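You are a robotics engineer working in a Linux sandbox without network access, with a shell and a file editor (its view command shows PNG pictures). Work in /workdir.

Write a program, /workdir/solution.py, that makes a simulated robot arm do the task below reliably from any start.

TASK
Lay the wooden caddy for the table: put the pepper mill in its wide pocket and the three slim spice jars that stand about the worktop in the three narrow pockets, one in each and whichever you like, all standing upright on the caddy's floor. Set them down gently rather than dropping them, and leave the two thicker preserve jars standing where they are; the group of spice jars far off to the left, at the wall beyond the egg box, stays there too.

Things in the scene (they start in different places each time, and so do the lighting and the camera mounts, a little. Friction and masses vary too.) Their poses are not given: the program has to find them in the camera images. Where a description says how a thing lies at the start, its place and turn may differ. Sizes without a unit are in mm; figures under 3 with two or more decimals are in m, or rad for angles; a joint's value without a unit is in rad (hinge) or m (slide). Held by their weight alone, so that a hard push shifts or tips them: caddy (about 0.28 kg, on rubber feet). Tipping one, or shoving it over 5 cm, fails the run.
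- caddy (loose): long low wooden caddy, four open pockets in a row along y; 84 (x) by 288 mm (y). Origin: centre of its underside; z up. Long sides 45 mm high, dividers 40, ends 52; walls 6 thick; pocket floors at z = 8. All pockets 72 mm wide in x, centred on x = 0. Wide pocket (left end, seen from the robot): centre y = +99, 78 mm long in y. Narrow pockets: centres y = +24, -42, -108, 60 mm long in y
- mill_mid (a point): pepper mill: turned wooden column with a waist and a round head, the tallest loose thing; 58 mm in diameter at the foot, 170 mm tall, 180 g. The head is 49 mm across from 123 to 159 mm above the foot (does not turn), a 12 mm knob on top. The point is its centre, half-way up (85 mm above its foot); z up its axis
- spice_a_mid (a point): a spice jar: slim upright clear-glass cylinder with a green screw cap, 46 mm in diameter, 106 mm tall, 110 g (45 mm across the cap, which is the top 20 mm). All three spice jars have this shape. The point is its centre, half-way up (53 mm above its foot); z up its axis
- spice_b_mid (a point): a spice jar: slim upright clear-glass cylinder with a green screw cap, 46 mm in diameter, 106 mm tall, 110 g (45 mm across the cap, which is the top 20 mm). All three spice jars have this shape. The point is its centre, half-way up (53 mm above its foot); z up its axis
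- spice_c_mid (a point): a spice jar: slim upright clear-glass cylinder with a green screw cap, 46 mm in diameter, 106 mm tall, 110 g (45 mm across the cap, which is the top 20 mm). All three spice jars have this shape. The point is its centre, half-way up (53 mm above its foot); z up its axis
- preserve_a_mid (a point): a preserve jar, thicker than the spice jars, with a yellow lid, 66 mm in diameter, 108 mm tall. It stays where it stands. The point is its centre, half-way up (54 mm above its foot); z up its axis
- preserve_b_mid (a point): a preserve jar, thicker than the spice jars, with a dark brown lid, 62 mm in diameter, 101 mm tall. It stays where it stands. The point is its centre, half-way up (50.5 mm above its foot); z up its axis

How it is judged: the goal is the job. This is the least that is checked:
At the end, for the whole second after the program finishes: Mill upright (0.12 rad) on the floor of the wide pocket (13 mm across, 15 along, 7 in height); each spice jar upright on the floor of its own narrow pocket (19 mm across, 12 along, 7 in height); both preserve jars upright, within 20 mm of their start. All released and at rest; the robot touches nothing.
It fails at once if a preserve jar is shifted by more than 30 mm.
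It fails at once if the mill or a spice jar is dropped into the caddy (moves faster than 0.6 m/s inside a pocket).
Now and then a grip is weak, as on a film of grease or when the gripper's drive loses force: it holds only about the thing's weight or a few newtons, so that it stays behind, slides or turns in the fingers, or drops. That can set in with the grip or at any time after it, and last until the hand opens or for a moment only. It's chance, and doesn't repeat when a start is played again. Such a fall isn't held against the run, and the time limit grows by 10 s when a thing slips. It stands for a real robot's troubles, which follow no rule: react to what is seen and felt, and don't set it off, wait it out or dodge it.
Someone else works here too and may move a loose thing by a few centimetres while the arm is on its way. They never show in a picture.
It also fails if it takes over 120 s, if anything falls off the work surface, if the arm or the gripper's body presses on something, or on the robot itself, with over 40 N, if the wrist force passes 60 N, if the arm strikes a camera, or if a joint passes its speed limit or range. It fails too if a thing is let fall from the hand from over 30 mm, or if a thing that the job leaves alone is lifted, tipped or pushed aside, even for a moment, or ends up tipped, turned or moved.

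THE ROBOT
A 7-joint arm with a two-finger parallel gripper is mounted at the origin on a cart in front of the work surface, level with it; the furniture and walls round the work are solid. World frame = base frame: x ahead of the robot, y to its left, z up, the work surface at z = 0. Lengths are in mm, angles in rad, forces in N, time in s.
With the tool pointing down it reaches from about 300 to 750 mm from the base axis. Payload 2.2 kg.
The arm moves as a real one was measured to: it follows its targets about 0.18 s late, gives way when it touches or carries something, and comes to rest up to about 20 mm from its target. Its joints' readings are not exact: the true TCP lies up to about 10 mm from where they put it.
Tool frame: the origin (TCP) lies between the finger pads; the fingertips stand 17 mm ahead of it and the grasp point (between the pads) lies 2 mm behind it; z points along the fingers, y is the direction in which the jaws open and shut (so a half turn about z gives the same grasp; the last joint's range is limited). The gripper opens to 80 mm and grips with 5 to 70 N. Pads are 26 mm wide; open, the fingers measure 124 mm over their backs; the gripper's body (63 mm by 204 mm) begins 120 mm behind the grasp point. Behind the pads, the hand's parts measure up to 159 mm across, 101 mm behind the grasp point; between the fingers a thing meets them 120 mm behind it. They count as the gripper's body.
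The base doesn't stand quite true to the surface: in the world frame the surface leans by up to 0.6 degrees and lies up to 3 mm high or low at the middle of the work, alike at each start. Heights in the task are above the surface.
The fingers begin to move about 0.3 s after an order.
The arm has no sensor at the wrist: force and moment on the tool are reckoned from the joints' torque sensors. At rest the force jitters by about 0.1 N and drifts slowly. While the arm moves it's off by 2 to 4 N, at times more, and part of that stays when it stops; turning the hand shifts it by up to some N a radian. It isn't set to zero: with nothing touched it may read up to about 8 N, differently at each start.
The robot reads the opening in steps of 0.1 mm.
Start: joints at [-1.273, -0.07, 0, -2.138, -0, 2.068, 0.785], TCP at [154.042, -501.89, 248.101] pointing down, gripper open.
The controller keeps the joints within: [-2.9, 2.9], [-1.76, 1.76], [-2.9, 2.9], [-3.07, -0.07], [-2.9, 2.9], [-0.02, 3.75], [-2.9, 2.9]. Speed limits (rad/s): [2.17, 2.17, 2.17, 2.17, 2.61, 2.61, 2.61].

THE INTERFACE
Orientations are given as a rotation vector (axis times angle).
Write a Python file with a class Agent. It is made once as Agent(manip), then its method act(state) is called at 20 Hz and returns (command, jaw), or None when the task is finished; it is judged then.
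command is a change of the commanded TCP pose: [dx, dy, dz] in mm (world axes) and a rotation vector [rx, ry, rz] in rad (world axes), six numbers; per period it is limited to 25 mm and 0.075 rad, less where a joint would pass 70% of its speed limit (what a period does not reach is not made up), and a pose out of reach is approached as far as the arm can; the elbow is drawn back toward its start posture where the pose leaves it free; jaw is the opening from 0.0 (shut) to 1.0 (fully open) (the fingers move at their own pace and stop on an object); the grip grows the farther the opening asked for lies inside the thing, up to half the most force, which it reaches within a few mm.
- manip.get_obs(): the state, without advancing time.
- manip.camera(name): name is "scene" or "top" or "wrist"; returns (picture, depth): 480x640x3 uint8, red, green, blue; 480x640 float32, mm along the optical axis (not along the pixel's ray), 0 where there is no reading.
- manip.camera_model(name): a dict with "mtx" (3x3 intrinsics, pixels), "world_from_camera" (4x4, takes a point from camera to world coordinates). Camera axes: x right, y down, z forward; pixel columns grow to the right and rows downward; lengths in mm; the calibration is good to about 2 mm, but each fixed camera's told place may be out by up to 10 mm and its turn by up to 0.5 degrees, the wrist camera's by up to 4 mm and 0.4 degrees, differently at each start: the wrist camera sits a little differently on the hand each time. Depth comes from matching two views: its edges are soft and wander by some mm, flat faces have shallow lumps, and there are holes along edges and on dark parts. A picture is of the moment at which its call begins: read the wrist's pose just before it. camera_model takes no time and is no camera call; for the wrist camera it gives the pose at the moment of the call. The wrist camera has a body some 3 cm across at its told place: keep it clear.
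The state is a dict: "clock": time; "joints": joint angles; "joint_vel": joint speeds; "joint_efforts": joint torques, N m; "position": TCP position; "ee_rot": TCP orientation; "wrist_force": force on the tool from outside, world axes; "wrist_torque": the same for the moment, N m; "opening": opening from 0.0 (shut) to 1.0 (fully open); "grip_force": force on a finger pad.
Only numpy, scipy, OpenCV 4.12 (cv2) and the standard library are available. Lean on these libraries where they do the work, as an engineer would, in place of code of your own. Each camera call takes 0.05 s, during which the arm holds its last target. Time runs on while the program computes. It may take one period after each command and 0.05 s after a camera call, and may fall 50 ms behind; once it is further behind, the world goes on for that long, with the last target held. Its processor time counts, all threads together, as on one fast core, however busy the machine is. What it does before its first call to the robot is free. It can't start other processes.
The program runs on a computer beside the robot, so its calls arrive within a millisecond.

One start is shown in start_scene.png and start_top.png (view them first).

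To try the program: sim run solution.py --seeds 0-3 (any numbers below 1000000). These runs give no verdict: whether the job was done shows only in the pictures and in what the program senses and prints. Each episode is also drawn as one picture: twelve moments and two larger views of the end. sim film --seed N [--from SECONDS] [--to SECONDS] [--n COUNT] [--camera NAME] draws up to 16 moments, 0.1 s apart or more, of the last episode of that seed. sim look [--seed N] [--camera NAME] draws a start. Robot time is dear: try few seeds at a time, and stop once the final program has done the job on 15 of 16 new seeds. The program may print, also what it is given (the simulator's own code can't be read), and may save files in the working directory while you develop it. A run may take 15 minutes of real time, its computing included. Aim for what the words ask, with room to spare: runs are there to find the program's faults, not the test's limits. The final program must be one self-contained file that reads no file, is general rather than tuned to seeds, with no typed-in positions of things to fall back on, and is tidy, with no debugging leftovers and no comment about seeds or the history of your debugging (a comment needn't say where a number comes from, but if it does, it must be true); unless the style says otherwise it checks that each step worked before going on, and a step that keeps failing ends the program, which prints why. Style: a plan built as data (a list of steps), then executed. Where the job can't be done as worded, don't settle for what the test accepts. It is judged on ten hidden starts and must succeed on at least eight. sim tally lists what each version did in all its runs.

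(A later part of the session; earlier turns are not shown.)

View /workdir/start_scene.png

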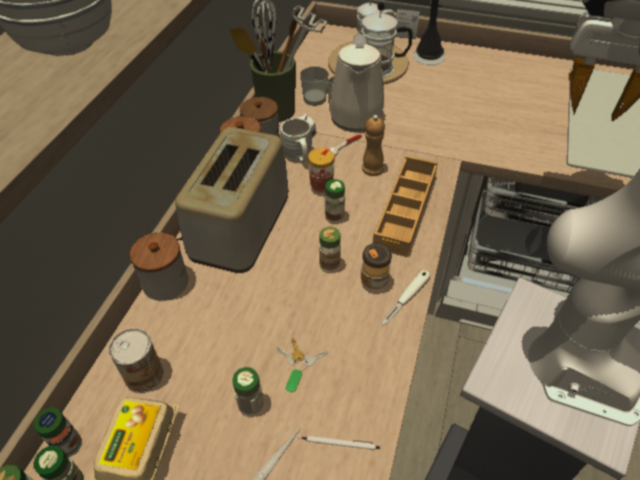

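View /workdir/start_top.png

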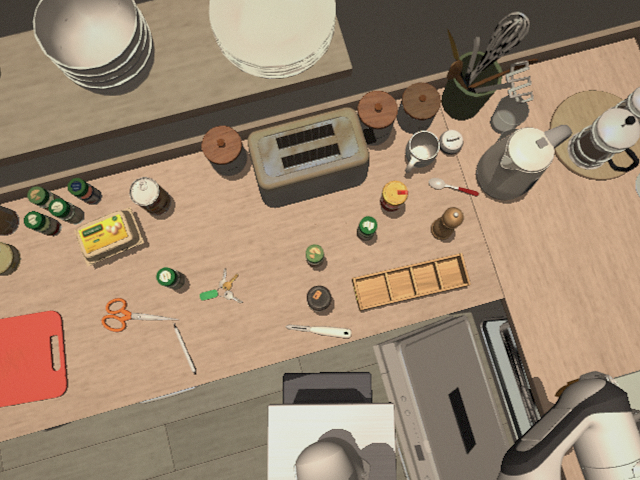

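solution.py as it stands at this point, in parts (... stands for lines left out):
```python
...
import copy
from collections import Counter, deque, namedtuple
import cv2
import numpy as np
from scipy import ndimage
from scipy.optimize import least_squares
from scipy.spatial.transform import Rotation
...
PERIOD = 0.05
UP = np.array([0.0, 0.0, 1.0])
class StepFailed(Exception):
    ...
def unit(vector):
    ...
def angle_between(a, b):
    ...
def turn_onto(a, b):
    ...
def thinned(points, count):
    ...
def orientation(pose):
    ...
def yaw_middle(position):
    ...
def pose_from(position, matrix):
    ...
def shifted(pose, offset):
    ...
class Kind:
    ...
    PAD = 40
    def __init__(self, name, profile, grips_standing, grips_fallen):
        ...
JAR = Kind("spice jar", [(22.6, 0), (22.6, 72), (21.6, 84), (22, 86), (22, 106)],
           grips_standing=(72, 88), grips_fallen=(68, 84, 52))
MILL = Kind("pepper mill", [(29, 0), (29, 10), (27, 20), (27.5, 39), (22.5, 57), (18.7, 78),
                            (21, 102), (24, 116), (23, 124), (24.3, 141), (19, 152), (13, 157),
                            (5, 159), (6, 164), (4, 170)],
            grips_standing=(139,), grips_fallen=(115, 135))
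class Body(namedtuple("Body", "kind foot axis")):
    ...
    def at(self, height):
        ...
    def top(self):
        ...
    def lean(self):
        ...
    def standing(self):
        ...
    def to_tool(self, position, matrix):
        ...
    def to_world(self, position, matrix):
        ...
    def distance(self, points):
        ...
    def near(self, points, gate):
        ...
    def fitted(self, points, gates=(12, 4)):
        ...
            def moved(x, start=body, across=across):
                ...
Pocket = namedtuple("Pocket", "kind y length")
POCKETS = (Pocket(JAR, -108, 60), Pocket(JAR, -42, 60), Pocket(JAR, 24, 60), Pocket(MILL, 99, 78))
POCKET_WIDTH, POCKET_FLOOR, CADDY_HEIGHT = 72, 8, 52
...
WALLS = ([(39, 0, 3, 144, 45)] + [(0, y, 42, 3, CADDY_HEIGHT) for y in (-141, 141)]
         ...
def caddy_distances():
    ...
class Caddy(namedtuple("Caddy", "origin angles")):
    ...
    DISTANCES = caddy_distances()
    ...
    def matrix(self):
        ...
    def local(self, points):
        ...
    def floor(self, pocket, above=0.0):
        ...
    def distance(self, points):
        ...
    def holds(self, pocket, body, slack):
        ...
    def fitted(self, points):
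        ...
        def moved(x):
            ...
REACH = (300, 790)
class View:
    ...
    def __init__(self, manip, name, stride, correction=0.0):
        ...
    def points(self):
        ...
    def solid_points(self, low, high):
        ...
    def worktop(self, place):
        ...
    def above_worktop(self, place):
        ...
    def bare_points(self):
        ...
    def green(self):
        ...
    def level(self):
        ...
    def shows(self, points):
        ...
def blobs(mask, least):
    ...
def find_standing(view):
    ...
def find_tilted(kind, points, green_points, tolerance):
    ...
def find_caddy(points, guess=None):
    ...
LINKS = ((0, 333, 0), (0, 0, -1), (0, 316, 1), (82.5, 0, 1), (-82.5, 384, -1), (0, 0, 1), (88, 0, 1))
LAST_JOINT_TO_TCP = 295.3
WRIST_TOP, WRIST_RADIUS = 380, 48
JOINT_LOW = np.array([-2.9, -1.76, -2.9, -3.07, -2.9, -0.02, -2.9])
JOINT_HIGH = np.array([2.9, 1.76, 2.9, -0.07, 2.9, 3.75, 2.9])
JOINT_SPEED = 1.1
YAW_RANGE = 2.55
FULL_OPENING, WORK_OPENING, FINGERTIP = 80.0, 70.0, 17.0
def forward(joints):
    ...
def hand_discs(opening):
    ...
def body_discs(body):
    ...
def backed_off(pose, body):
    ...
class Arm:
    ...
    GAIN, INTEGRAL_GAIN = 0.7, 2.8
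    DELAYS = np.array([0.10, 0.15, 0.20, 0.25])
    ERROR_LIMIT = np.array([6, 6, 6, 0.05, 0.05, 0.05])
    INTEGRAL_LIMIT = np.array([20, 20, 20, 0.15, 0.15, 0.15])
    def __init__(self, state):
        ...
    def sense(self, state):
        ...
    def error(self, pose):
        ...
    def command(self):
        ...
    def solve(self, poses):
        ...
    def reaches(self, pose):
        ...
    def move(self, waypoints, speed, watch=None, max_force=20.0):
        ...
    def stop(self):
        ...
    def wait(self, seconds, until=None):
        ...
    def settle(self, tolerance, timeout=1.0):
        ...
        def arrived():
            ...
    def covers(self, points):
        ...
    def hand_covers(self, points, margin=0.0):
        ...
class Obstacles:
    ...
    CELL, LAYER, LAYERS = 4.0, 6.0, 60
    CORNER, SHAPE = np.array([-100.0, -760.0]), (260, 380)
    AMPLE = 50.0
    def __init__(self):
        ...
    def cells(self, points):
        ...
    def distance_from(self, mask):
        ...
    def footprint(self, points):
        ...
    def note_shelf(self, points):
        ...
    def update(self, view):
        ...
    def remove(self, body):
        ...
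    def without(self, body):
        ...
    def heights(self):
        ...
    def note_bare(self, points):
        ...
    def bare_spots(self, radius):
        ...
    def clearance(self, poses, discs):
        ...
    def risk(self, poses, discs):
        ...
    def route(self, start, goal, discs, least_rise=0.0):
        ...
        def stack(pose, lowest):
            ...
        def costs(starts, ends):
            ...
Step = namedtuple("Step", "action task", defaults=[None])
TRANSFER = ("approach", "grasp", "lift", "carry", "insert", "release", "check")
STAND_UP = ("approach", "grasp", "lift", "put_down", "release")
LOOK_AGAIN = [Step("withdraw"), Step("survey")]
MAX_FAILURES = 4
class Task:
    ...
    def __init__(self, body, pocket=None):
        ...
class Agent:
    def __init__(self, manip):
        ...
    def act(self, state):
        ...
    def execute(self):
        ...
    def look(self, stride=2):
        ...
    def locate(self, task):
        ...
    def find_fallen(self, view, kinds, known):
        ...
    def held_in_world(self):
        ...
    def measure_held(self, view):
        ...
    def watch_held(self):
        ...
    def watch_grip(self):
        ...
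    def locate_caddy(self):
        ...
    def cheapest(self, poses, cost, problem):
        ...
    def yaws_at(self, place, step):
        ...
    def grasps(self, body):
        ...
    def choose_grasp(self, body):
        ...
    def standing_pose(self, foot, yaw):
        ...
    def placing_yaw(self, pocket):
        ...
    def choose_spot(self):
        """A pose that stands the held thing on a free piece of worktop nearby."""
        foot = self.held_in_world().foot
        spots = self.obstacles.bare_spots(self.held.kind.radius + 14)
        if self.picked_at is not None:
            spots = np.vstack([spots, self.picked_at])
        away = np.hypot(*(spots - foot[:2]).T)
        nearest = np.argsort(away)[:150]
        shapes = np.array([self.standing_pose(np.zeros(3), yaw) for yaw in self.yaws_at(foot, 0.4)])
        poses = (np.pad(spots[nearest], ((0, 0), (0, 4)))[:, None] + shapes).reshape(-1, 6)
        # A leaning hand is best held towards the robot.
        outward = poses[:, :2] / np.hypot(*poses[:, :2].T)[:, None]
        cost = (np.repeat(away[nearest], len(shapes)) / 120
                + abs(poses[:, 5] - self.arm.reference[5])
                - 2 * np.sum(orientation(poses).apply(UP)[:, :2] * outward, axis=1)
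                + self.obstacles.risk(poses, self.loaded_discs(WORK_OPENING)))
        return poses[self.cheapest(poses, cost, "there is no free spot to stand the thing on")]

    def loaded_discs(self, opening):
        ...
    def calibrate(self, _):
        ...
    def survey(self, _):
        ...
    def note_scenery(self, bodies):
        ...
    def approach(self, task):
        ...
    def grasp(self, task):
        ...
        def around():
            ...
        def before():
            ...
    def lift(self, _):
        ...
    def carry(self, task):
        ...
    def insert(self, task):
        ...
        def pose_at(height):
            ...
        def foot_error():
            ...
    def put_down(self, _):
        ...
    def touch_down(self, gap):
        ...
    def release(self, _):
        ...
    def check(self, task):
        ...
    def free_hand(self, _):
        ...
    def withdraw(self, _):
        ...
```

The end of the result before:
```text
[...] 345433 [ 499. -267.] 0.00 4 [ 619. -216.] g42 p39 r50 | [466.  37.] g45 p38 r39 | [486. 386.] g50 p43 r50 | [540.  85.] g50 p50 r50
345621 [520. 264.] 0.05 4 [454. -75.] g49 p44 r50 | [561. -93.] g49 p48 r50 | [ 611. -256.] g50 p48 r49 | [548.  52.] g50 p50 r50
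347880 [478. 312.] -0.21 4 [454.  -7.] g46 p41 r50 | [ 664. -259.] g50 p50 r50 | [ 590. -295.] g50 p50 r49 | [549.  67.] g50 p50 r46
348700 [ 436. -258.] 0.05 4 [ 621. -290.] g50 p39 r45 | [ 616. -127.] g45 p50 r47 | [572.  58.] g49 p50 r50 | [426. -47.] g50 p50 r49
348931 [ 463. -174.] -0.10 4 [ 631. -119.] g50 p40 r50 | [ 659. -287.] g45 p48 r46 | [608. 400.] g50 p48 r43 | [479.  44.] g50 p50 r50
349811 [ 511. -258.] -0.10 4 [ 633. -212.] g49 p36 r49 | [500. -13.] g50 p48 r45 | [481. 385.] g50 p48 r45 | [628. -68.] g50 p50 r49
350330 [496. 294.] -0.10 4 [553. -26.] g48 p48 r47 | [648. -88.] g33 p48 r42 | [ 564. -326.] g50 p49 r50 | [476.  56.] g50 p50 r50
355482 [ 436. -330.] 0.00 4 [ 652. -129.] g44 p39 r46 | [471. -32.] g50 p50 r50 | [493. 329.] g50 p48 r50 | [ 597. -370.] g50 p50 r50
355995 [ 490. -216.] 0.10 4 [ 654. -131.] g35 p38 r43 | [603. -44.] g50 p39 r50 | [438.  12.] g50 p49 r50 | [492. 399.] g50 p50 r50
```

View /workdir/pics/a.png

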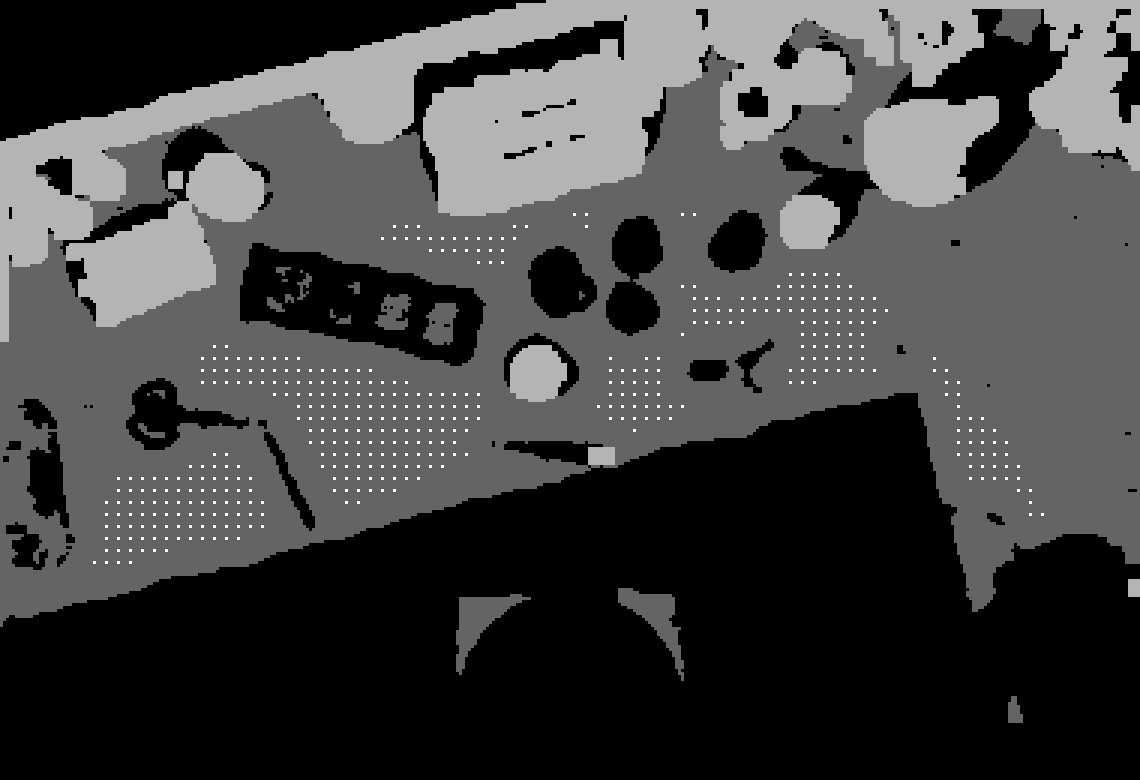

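```bash
cd /workdir; sed -i 's/self.held.kind.radius + 14/self.held.kind.radius + 18/' solution.py; cat > inj_tail.py <<'E'
_V=True
_A2=Agent
class Agent(_A2):
    def __init__(s,m):
        super().__init__(m); s.done=False; real=s.carry
        def carry(task):
            key=int(abs(m.camera_model('top')['world_from_camera'][0][3])*1000)
            kind,way=INJ.get(key,(None,0))
            if s.done or task.body.kind.name[0]!=kind:
                yield from real(task); return
            s.done=True; arm=s.arm; H=task.body.kind.height
            d=np.array([np.cos(way),np.sin(way),0]); sp=s.obstacles.bare_spots(H/2+12)
            if not len(sp): sp=s.obstacles.bare_spots(H/2-15)
            c=sp[np.argmin(np.hypot(*(sp-[500,arm.position[1]]).T)+2*abs(sp[:,0]-520))]
            foot=np.r_[c,25]-d*H/2
            mid=yaw_middle(foot); yaw=min([way+k*np.pi for k in range(-3,4)],key=lambda y:abs(y-mid))
            p=s.standing_pose(foot,yaw)
            yield from arm.move(s.obstacles.route(arm.reference,p,s.loaded_discs(43))+[p],200)
            p=p.copy(); p[3:5]=np.cross(UP,d)[:2]*.55; p[:3]=foot-orientation(p).apply(s.held.foot)
            yield from arm.move([p],100); yield from arm.wait(.3)
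            arm.jaw=80; yield from arm.wait(1.3); s.held=None
            yield from arm.move([shifted(p,60*UP)],100)
            raise StepFailed('INJECTED topple at %s'%c)
        s.carry=carry
E
cat > goi.sh <<'E'
cd /workdir; (cat solution.py dev_tail.py; echo "INJ=$2"; cat inj_tail.py) > devi.py; sim run devi.py --seeds $1
E
bash goi.sh 10-12 "{338284:('s',1.3),323900:('s',0.1),327843:('p',-1.8)}"
```

```text
seed 10: stopped at 120.01 s: out of time (120.01 s, 3.61 s of it while the program computed)
  peaks (forces smoothed over 0.04 s; joint_speed as a share of its limit): {'wrist_N': 7.37, 'joint_speed': 0.67}
  printed:
      0.1 calibrate 0.1s [ 1.   2.6 -0. ]
      0.5 survey 0.4s (([526. , 300. ,  -1.4]), (-0.16), [('s', ([606.4,  39. ,  -0.4]), (0.0)), ('s', ([ 650.3, -155.6,   -0.2]), (0.0)), ('s', ([ 639.3, -321.8,    1.4]), (0.0)), ('p', ([ 485.5, -146.3,    0.2]), (0.0))])
      3.4 approach 2.9s 
      7.8 grasp 4.4s (([617.9,  34.9,  73.8]), (0.09), 'held', ([ 0.2,  0.5, 70.6]), ([-0.3, -0.4]), 'clr', ([27.4]))
      8.5 lift 0.8s 
    15.5 s: carry failed: INJECTED topple at [542. -38.]
     16.2 free_hand 0.7s 
     17.9 withdraw 1.7s 
     18.3 survey 0.4s (([526. , 300. ,  -0.3]), (-0.16), [('s', ([516.4, -75. ,  20.6]), (1.6))])
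     19.8 approach 1.5s 
     24.2 grasp 4.5s (([549.1, -11.1,  34.1]), (1.32), 'held', ([-55.8,  -0.4,  37.9]), ([50.1,  0.2]), 'clr', ([12.8]))
     25.0 lift 0.8s 
     30.6 put_down 5.6s 
     32.2 release 1.6s 
     34.5 withdraw 2.3s 
     34.8 survey 0.3s (([526. , 300. ,  -0.1]), (-0.16), [('s', ([ 648.9, -155.1,    1.5]), (0.0)), ('s', ([ 398.4, -157.4,   -0.4]), (0.0)), ('s', ([ 637.2, -320.3,    0.8]), (0.0)), ('p', ([ 486.4, -143.1,   -1.6]), (0.0))])
     36.8 approach 2.0s 
     40.8 grasp 4.0s (([ 660. , -160.7,   75. ]), (1.3), 'held', ([ 2.8,  0.9, 70.8]), ([-0.7, -0.8]), 'clr', ([41.]))
     41.5 lift 0.8s 
     44.7 carry 3.1s (([509. , 191.2, 145.9]), (1.41))
     49.3 insert 4.7s ('foot', ([ 1. , -1.8,  0.7]))
     51.1 release 1.8s 
     51.3 check 0.1s 
     53.6 approach 2.3s 
     57.4 grasp 3.8s (([ 403.9, -170.4,   74.7]), (0.41), 'held', ([ 3.9,  1.8, 69.4]), ([-1.4, -1.3]), 'clr', ([45.3]))
     58.2 lift 0.9s 
     61.9 carry 3.7s (([525. , 252.9, 225. ]), (1.44))
    66.7 s: insert failed: the thing does not line up with its pocket
     70.1 put_down 3.3s 
     71.9 release 1.8s 
     71.9 free_hand 5.2s 
     73.3 withdraw 1.5s 
     73.7 survey 0.3s (([527.6, 301.3,   0.3]), (-0.18), [('s', ([369.6, 259.6,   2.2]), (0.0)), ('s', ([ 635.6, -320.4,    0. ]), (0.0)), ('p', ([ 484.5, -145.9,   -1. ]), (0.0))])
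     74.8 approach 1.1s 
     79.0 grasp 4.2s (([375.8, 260.1,  72.6]), (1.69), 'held', ([ 2.4,  0.6, 69.9]), ([-1.3, -0.6]), 'clr', ([50.]))
     79.8 lift 0.8s 
     81.4 carry 1.7s (([519.8, 259.1, 205.2]), (1.39))
     86.1 insert 4.6s ('foot', ([ 0.6, -2.4,  0.7]))
     87.9 release 1.8s 
     88.0 check 0.2s 
     90.6 approach 2.5s 
     95.1 grasp 4.5s (([ 642.3, -330.7,   76.4]), (1.52), 'held', ([ 2.8, -0.4, 70.9]), ([-0.6,  0.2]), 'clr', ([50.]))
    95.2 s: lift failed: the grip on the spice jar has gone weak
     95.4 put_down 0.1s 
     97.2 release 1.8s 
     97.2 free_hand 2.0s 
     99.4 withdraw 2.2s 
     99.7 survey 0.2s (([526.8, 301.5,   0.1]), (-0.13), [('s', ([ 635.9, -320.8,    0.6]), (0.0)), ('p', ([ 484.2, -146.9,   -2.9]), (0.0))])
    101.8 approach 2.1s 
    105.4 grasp 3.6s (([ 642.3, -331.1,   76.6]), (1.52), 'held', ([ 2.6, -0.2, 70.1]), ([-1.1, -0. ]), 'clr', ([50.]))
    106.1 lift 0.8s 
    110.5 carry 4.4s (([530.1, 324. , 225.3]), (1.44))
    115.5 insert 4.9s ('foot', ([ 0.5, -3.6,  0.9]))
    117.3 release 1.8s 
    117.4 check 0.1s 
    119.6 approach 2.2s 
seed 11: ran (30.78 s, 1.88 s of it while the program computed)
  peaks (forces smoothed over 0.04 s; joint_speed as a share of its limit): {'wrist_N': 2.69, 'joint_speed': 0.58}
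  printed:
      0.1 calibrate 0.1s [ 1.7 -0.9 -0. ]
      0.5 survey 0.4s (([481. , 195. ,  -1.3]), (-0.21), [('s', ([595.2,  27.9,   0.6]), (0.0)), ('s', ([551.1, -63.2,  -0.2]), (0.0)), ('s', ([ 536.9, -383.5,    1.1]), (0.0)), ('p', ([ 524.9, -168.3,    3.4]), (0.0))])
      3.3 approach 2.8s 
      7.4 grasp 4.1s (([612.8,  25.2,  90.9]), (0.22), 'held', ([ 1.2,  1.4, 87. ]), ([-0.5, -0.6]), 'clr', ([46.3]))
      8.2 lift 0.8s 
    15.7 s: carry failed: INJECTED topple at [ 654. -134.]
     16.3 free_hand 0.7s 
     19.9 withdraw 3.6s 
     20.3 survey 0.4s (([481. , 198. ,  -1.4]), (-0.21), [('s', ([716.2, -79.6,  21.3]), (1.5))])
    20.3 s: approach failed: the hand cannot get round the spice jar
     21.1 free_hand 0.8s 
     23.1 withdraw 2.1s 
     23.5 survey 0.4s (([481. , 195. ,  -1.1]), (-0.21), [('s', ([582.8, -88.5,  23.4]), (1.6))])
    23.5 s: approach failed: the hand cannot get round the spice jar
     23.7 free_hand 0.1s 
     26.1 withdraw 2.4s 
     26.5 survey 0.4s (([481. , 195. ,  -1.5]), (-0.21), [('s', ([582.3, -92.9,  20.9]), (1.6))])
    26.5 s: approach failed: the hand cannot get round the spice jar
     26.6 free_hand 0.2s 
     29.0 withdraw 2.4s 
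     29.4 survey 0.4s (([481. , 195. ,  -1.4]), (-0.21), [('s', ([582.8, -94.7,  21.5]), (1.6))])
    29.4 s: approach failed: the hand cannot get round the spice jar
    Giving up: approach keeps failing.
    log 323900
seed 12: ran (70.75 s, 3.25 s of it while the program computed)
  peaks (forces smoothed over 0.04 s; joint_speed as a share of its limit): {'wrist_N': 6.35, 'joint_speed': 0.67}
  printed:
      0.1 calibrate 0.1s [-2.1  0.5 -0. ]
      0.5 survey 0.4s (([ 481. , -207. ,   -1.3]), (-0.16), [('s', ([ 615.4, -318. ,    0.2]), (0.0)), ('s', ([639.3, -94.6,  -0.2]), (0.0)), ('s', ([431.2,  42. ,   2.2]), (0.0)), ('p', ([529.2, 376.6,  -0.6]), (0.0))])
      2.8 approach 2.3s 
      6.5 grasp 3.7s (([ 617.1, -330.3,   80.6]), (-1.51), 'held', ([ 0.6,  0.5, 69.4]), ([-2. , -0.5]), 'clr', ([42.5]))
      7.3 lift 0.9s 
     11.3 carry 4.0s (([ 464.4, -312.2,  163. ]), (1.41))
     15.2 insert 3.9s ('foot', ([0.9, 0.3, 0.5]))
     17.0 release 1.8s 
     17.2 check 0.2s 
     18.8 approach 1.6s 
     22.4 grasp 3.6s (([ 646.9, -106.3,   78.4]), (1.22), 'held', ([ 0.2,  0.6, 70.8]), ([ 1.6, -0.4]), 'clr', ([14.]))
     23.1 lift 0.8s 
     25.6 carry 2.5s (([ 479.9, -260.3,  232.3]), (1.2))
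     30.2 insert 4.6s ('foot', ([ 1.3, -0.5,  0.3]))
     32.0 release 1.8s 
     32.1 check 0.1s 
     33.9 approach 1.7s 
     37.2 grasp 3.3s (([438.2,  30.7,  77.2]), (1.3), 'held', ([ 1.3,  1.5, 70.2]), ([ 0.5, -1.1]), 'clr', ([45.]))
     38.0 lift 0.8s 
     40.1 carry 2.2s (([ 489. , -194.5,  230.7]), (1.2))
     44.5 insert 4.4s ('foot', ([1.3, 0.6, 0.7]))
     46.3 release 1.8s 
     46.5 check 0.1s 
     49.1 approach 2.6s 
     52.4 grasp 3.3s (([533.5, 373.6, 144.2]), (1.45), 'held', ([ -3.3,   2.6, 135.6]), ([ 1.5, -1.2]), 'clr', ([50.]))
     53.2 lift 0.9s 
    58.0 s: carry failed: INJECTED topple at [606. 266.]
     58.6 free_hand 0.6s 
     60.5 withdraw 1.9s 
     60.8 survey 0.4s (([ 482.4, -208.3,   -2.7]), (-0.12), [('p', ([617.2, 305.3,  28.4]), (1.6))])
    60.8 s: approach failed: the hand cannot get round the pepper mill
     61.6 free_hand 0.8s 
     64.3 withdraw 2.8s 
     64.7 survey 0.4s (([ 482.4, -208.3,   -2.1]), (-0.12), [('p', ([617. , 305. ,  27.3]), (1.6))])
    64.7 s: approach failed: the hand cannot get round the pepper mill
     64.8 free_hand 0.2s 
     66.3 withdraw 1.5s 
     66.7 survey 0.4s (([ 482.4, -208.3,   -2.8]), (-0.12), [('p', ([617. , 304.9,  28. ]), (1.6))])
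    66.7 s: approach failed: the hand cannot get round the pepper mill
     67.4 free_hand 0.8s 
     68.8 withdraw 1.4s 
     69.2 survey 0.4s (([ 482.4, -208.3,   -2.5]), (-0.12), [('p', ([616.3, 305.8,  27.2]), (1.6))])
    69.2 s: approach failed: the hand cannot get round the pepper mill
    Giving up: approach keeps failing.
    log 327843
seed 10 drawn, picture: /workdir/pics/film_49_10.png
seed 11 drawn, picture: /workdir/pics/film_49_11.png
seed 12 drawn, picture: /workdir/pics/film_49_12.png
3 run
```

View /workdir/pics/film_49_10.png

View /workdir/pics/film_49_11.png

View /workdir/pics/film_49_12.png

```bash
cd /workdir; ls data/r338284 | wc -l; ls data/r323900 | wc -l
```

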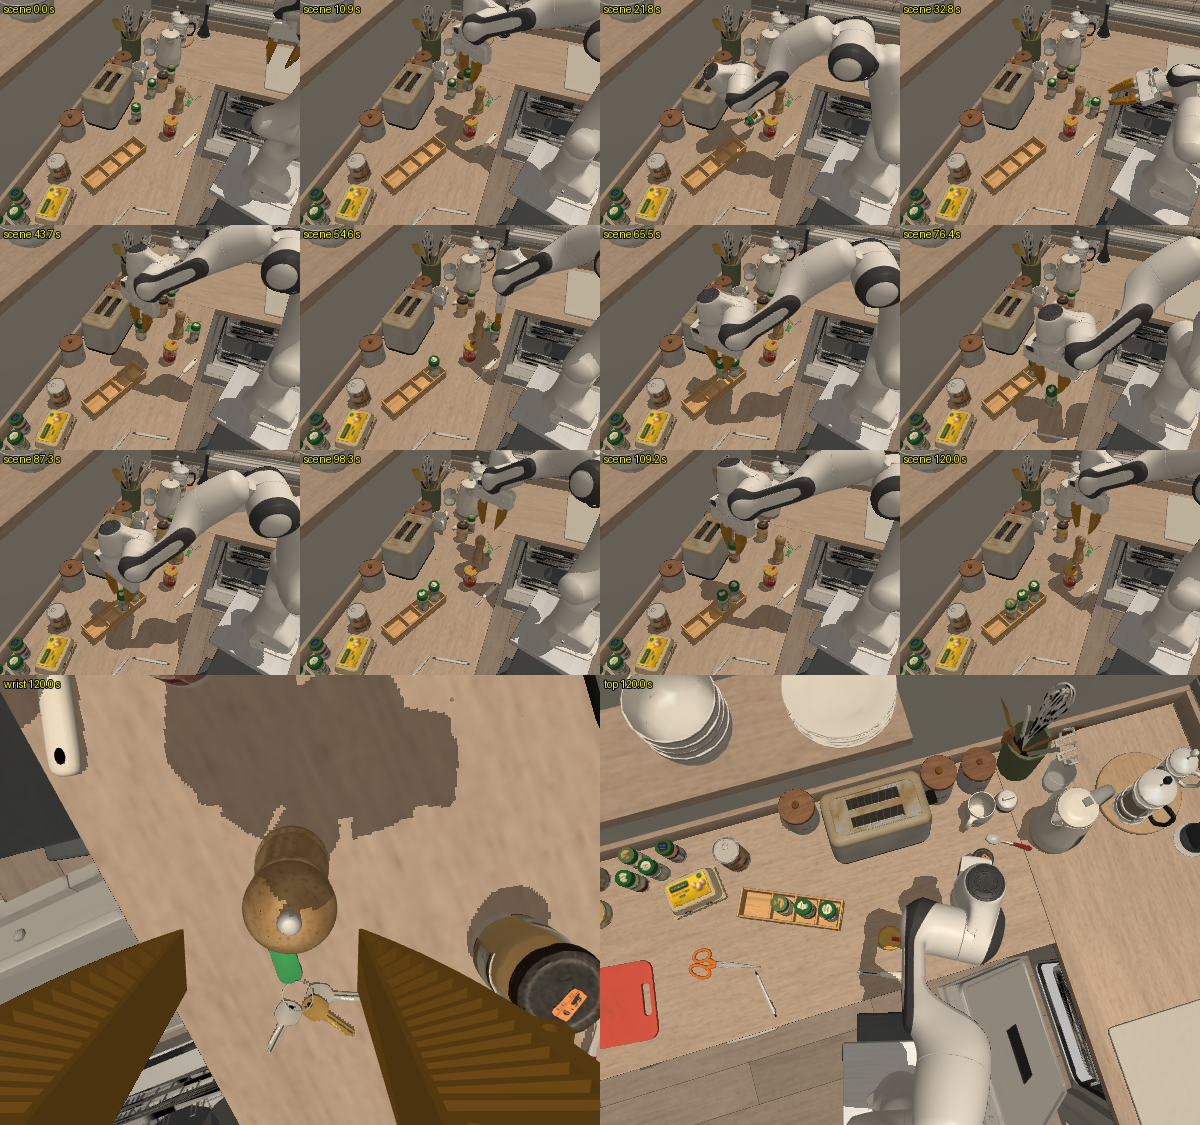

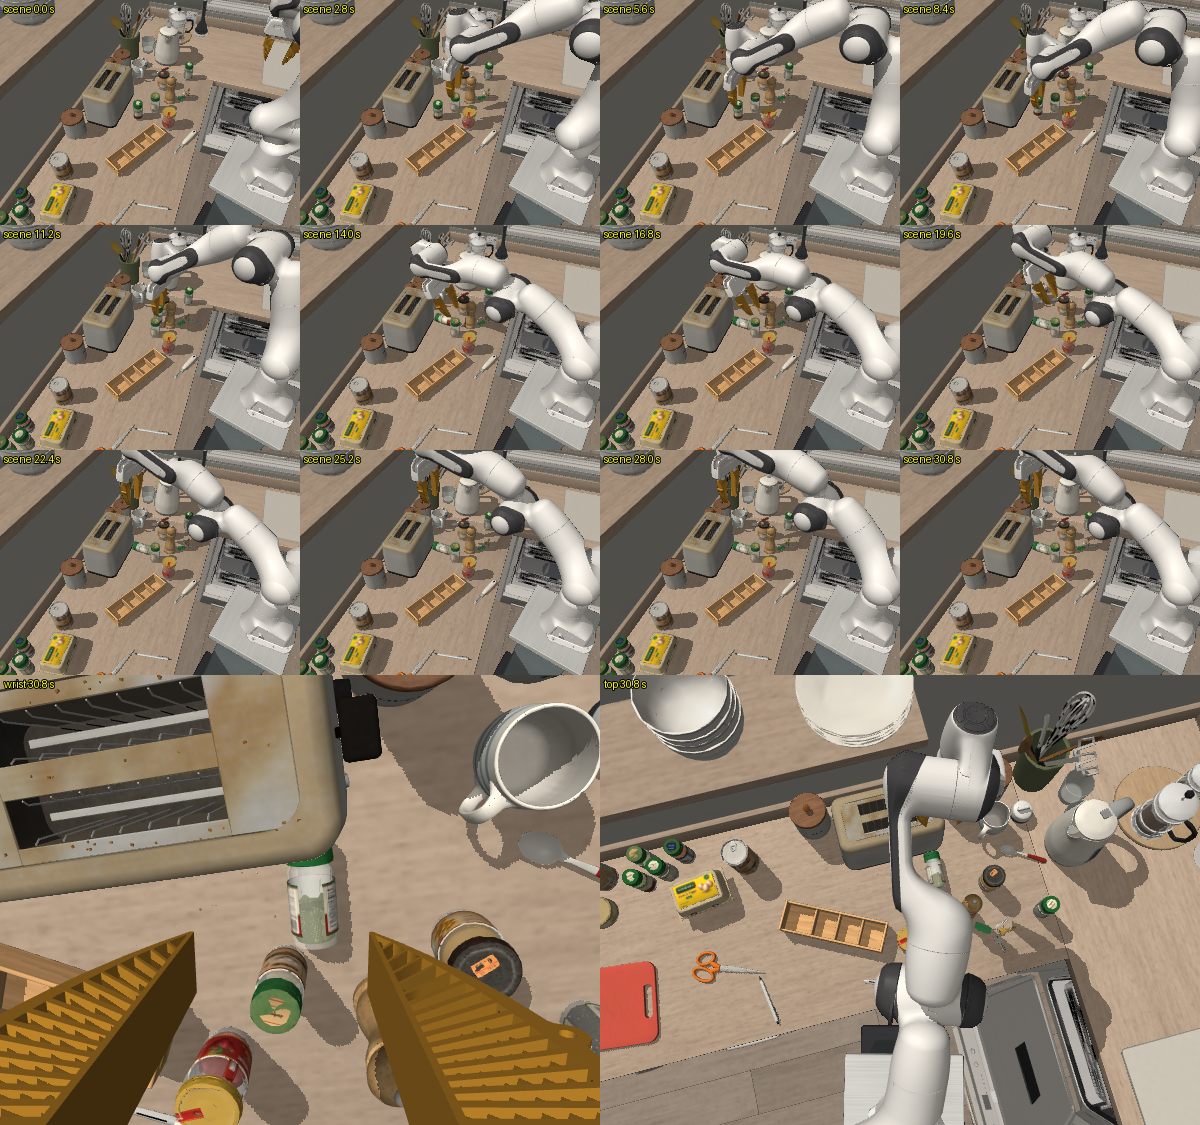

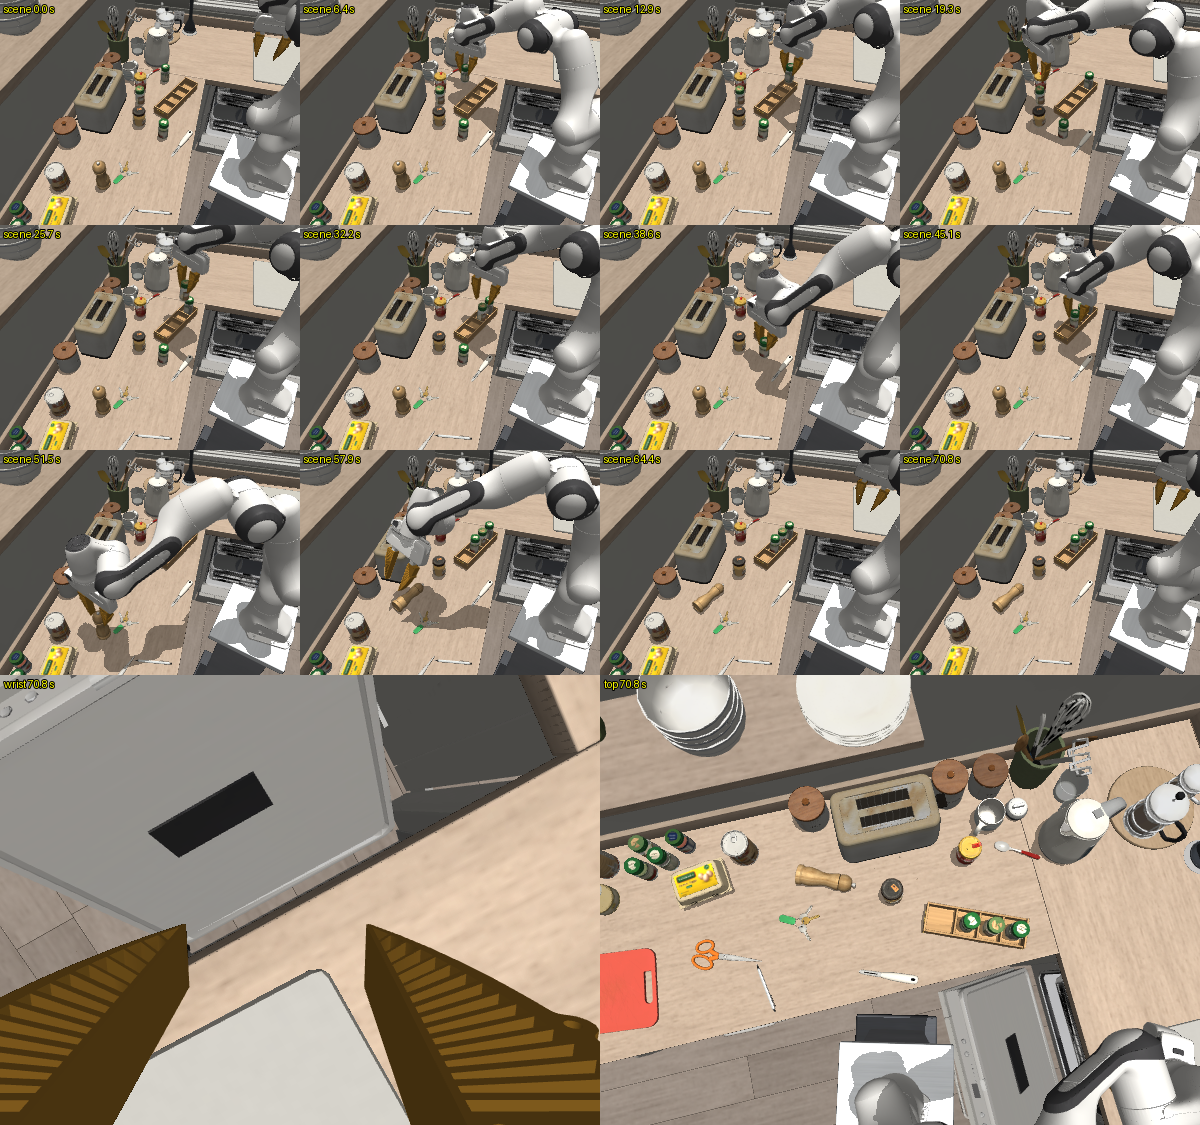

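```text
0
16
ls: cannot access 'data/r338284': No such file or directory
```

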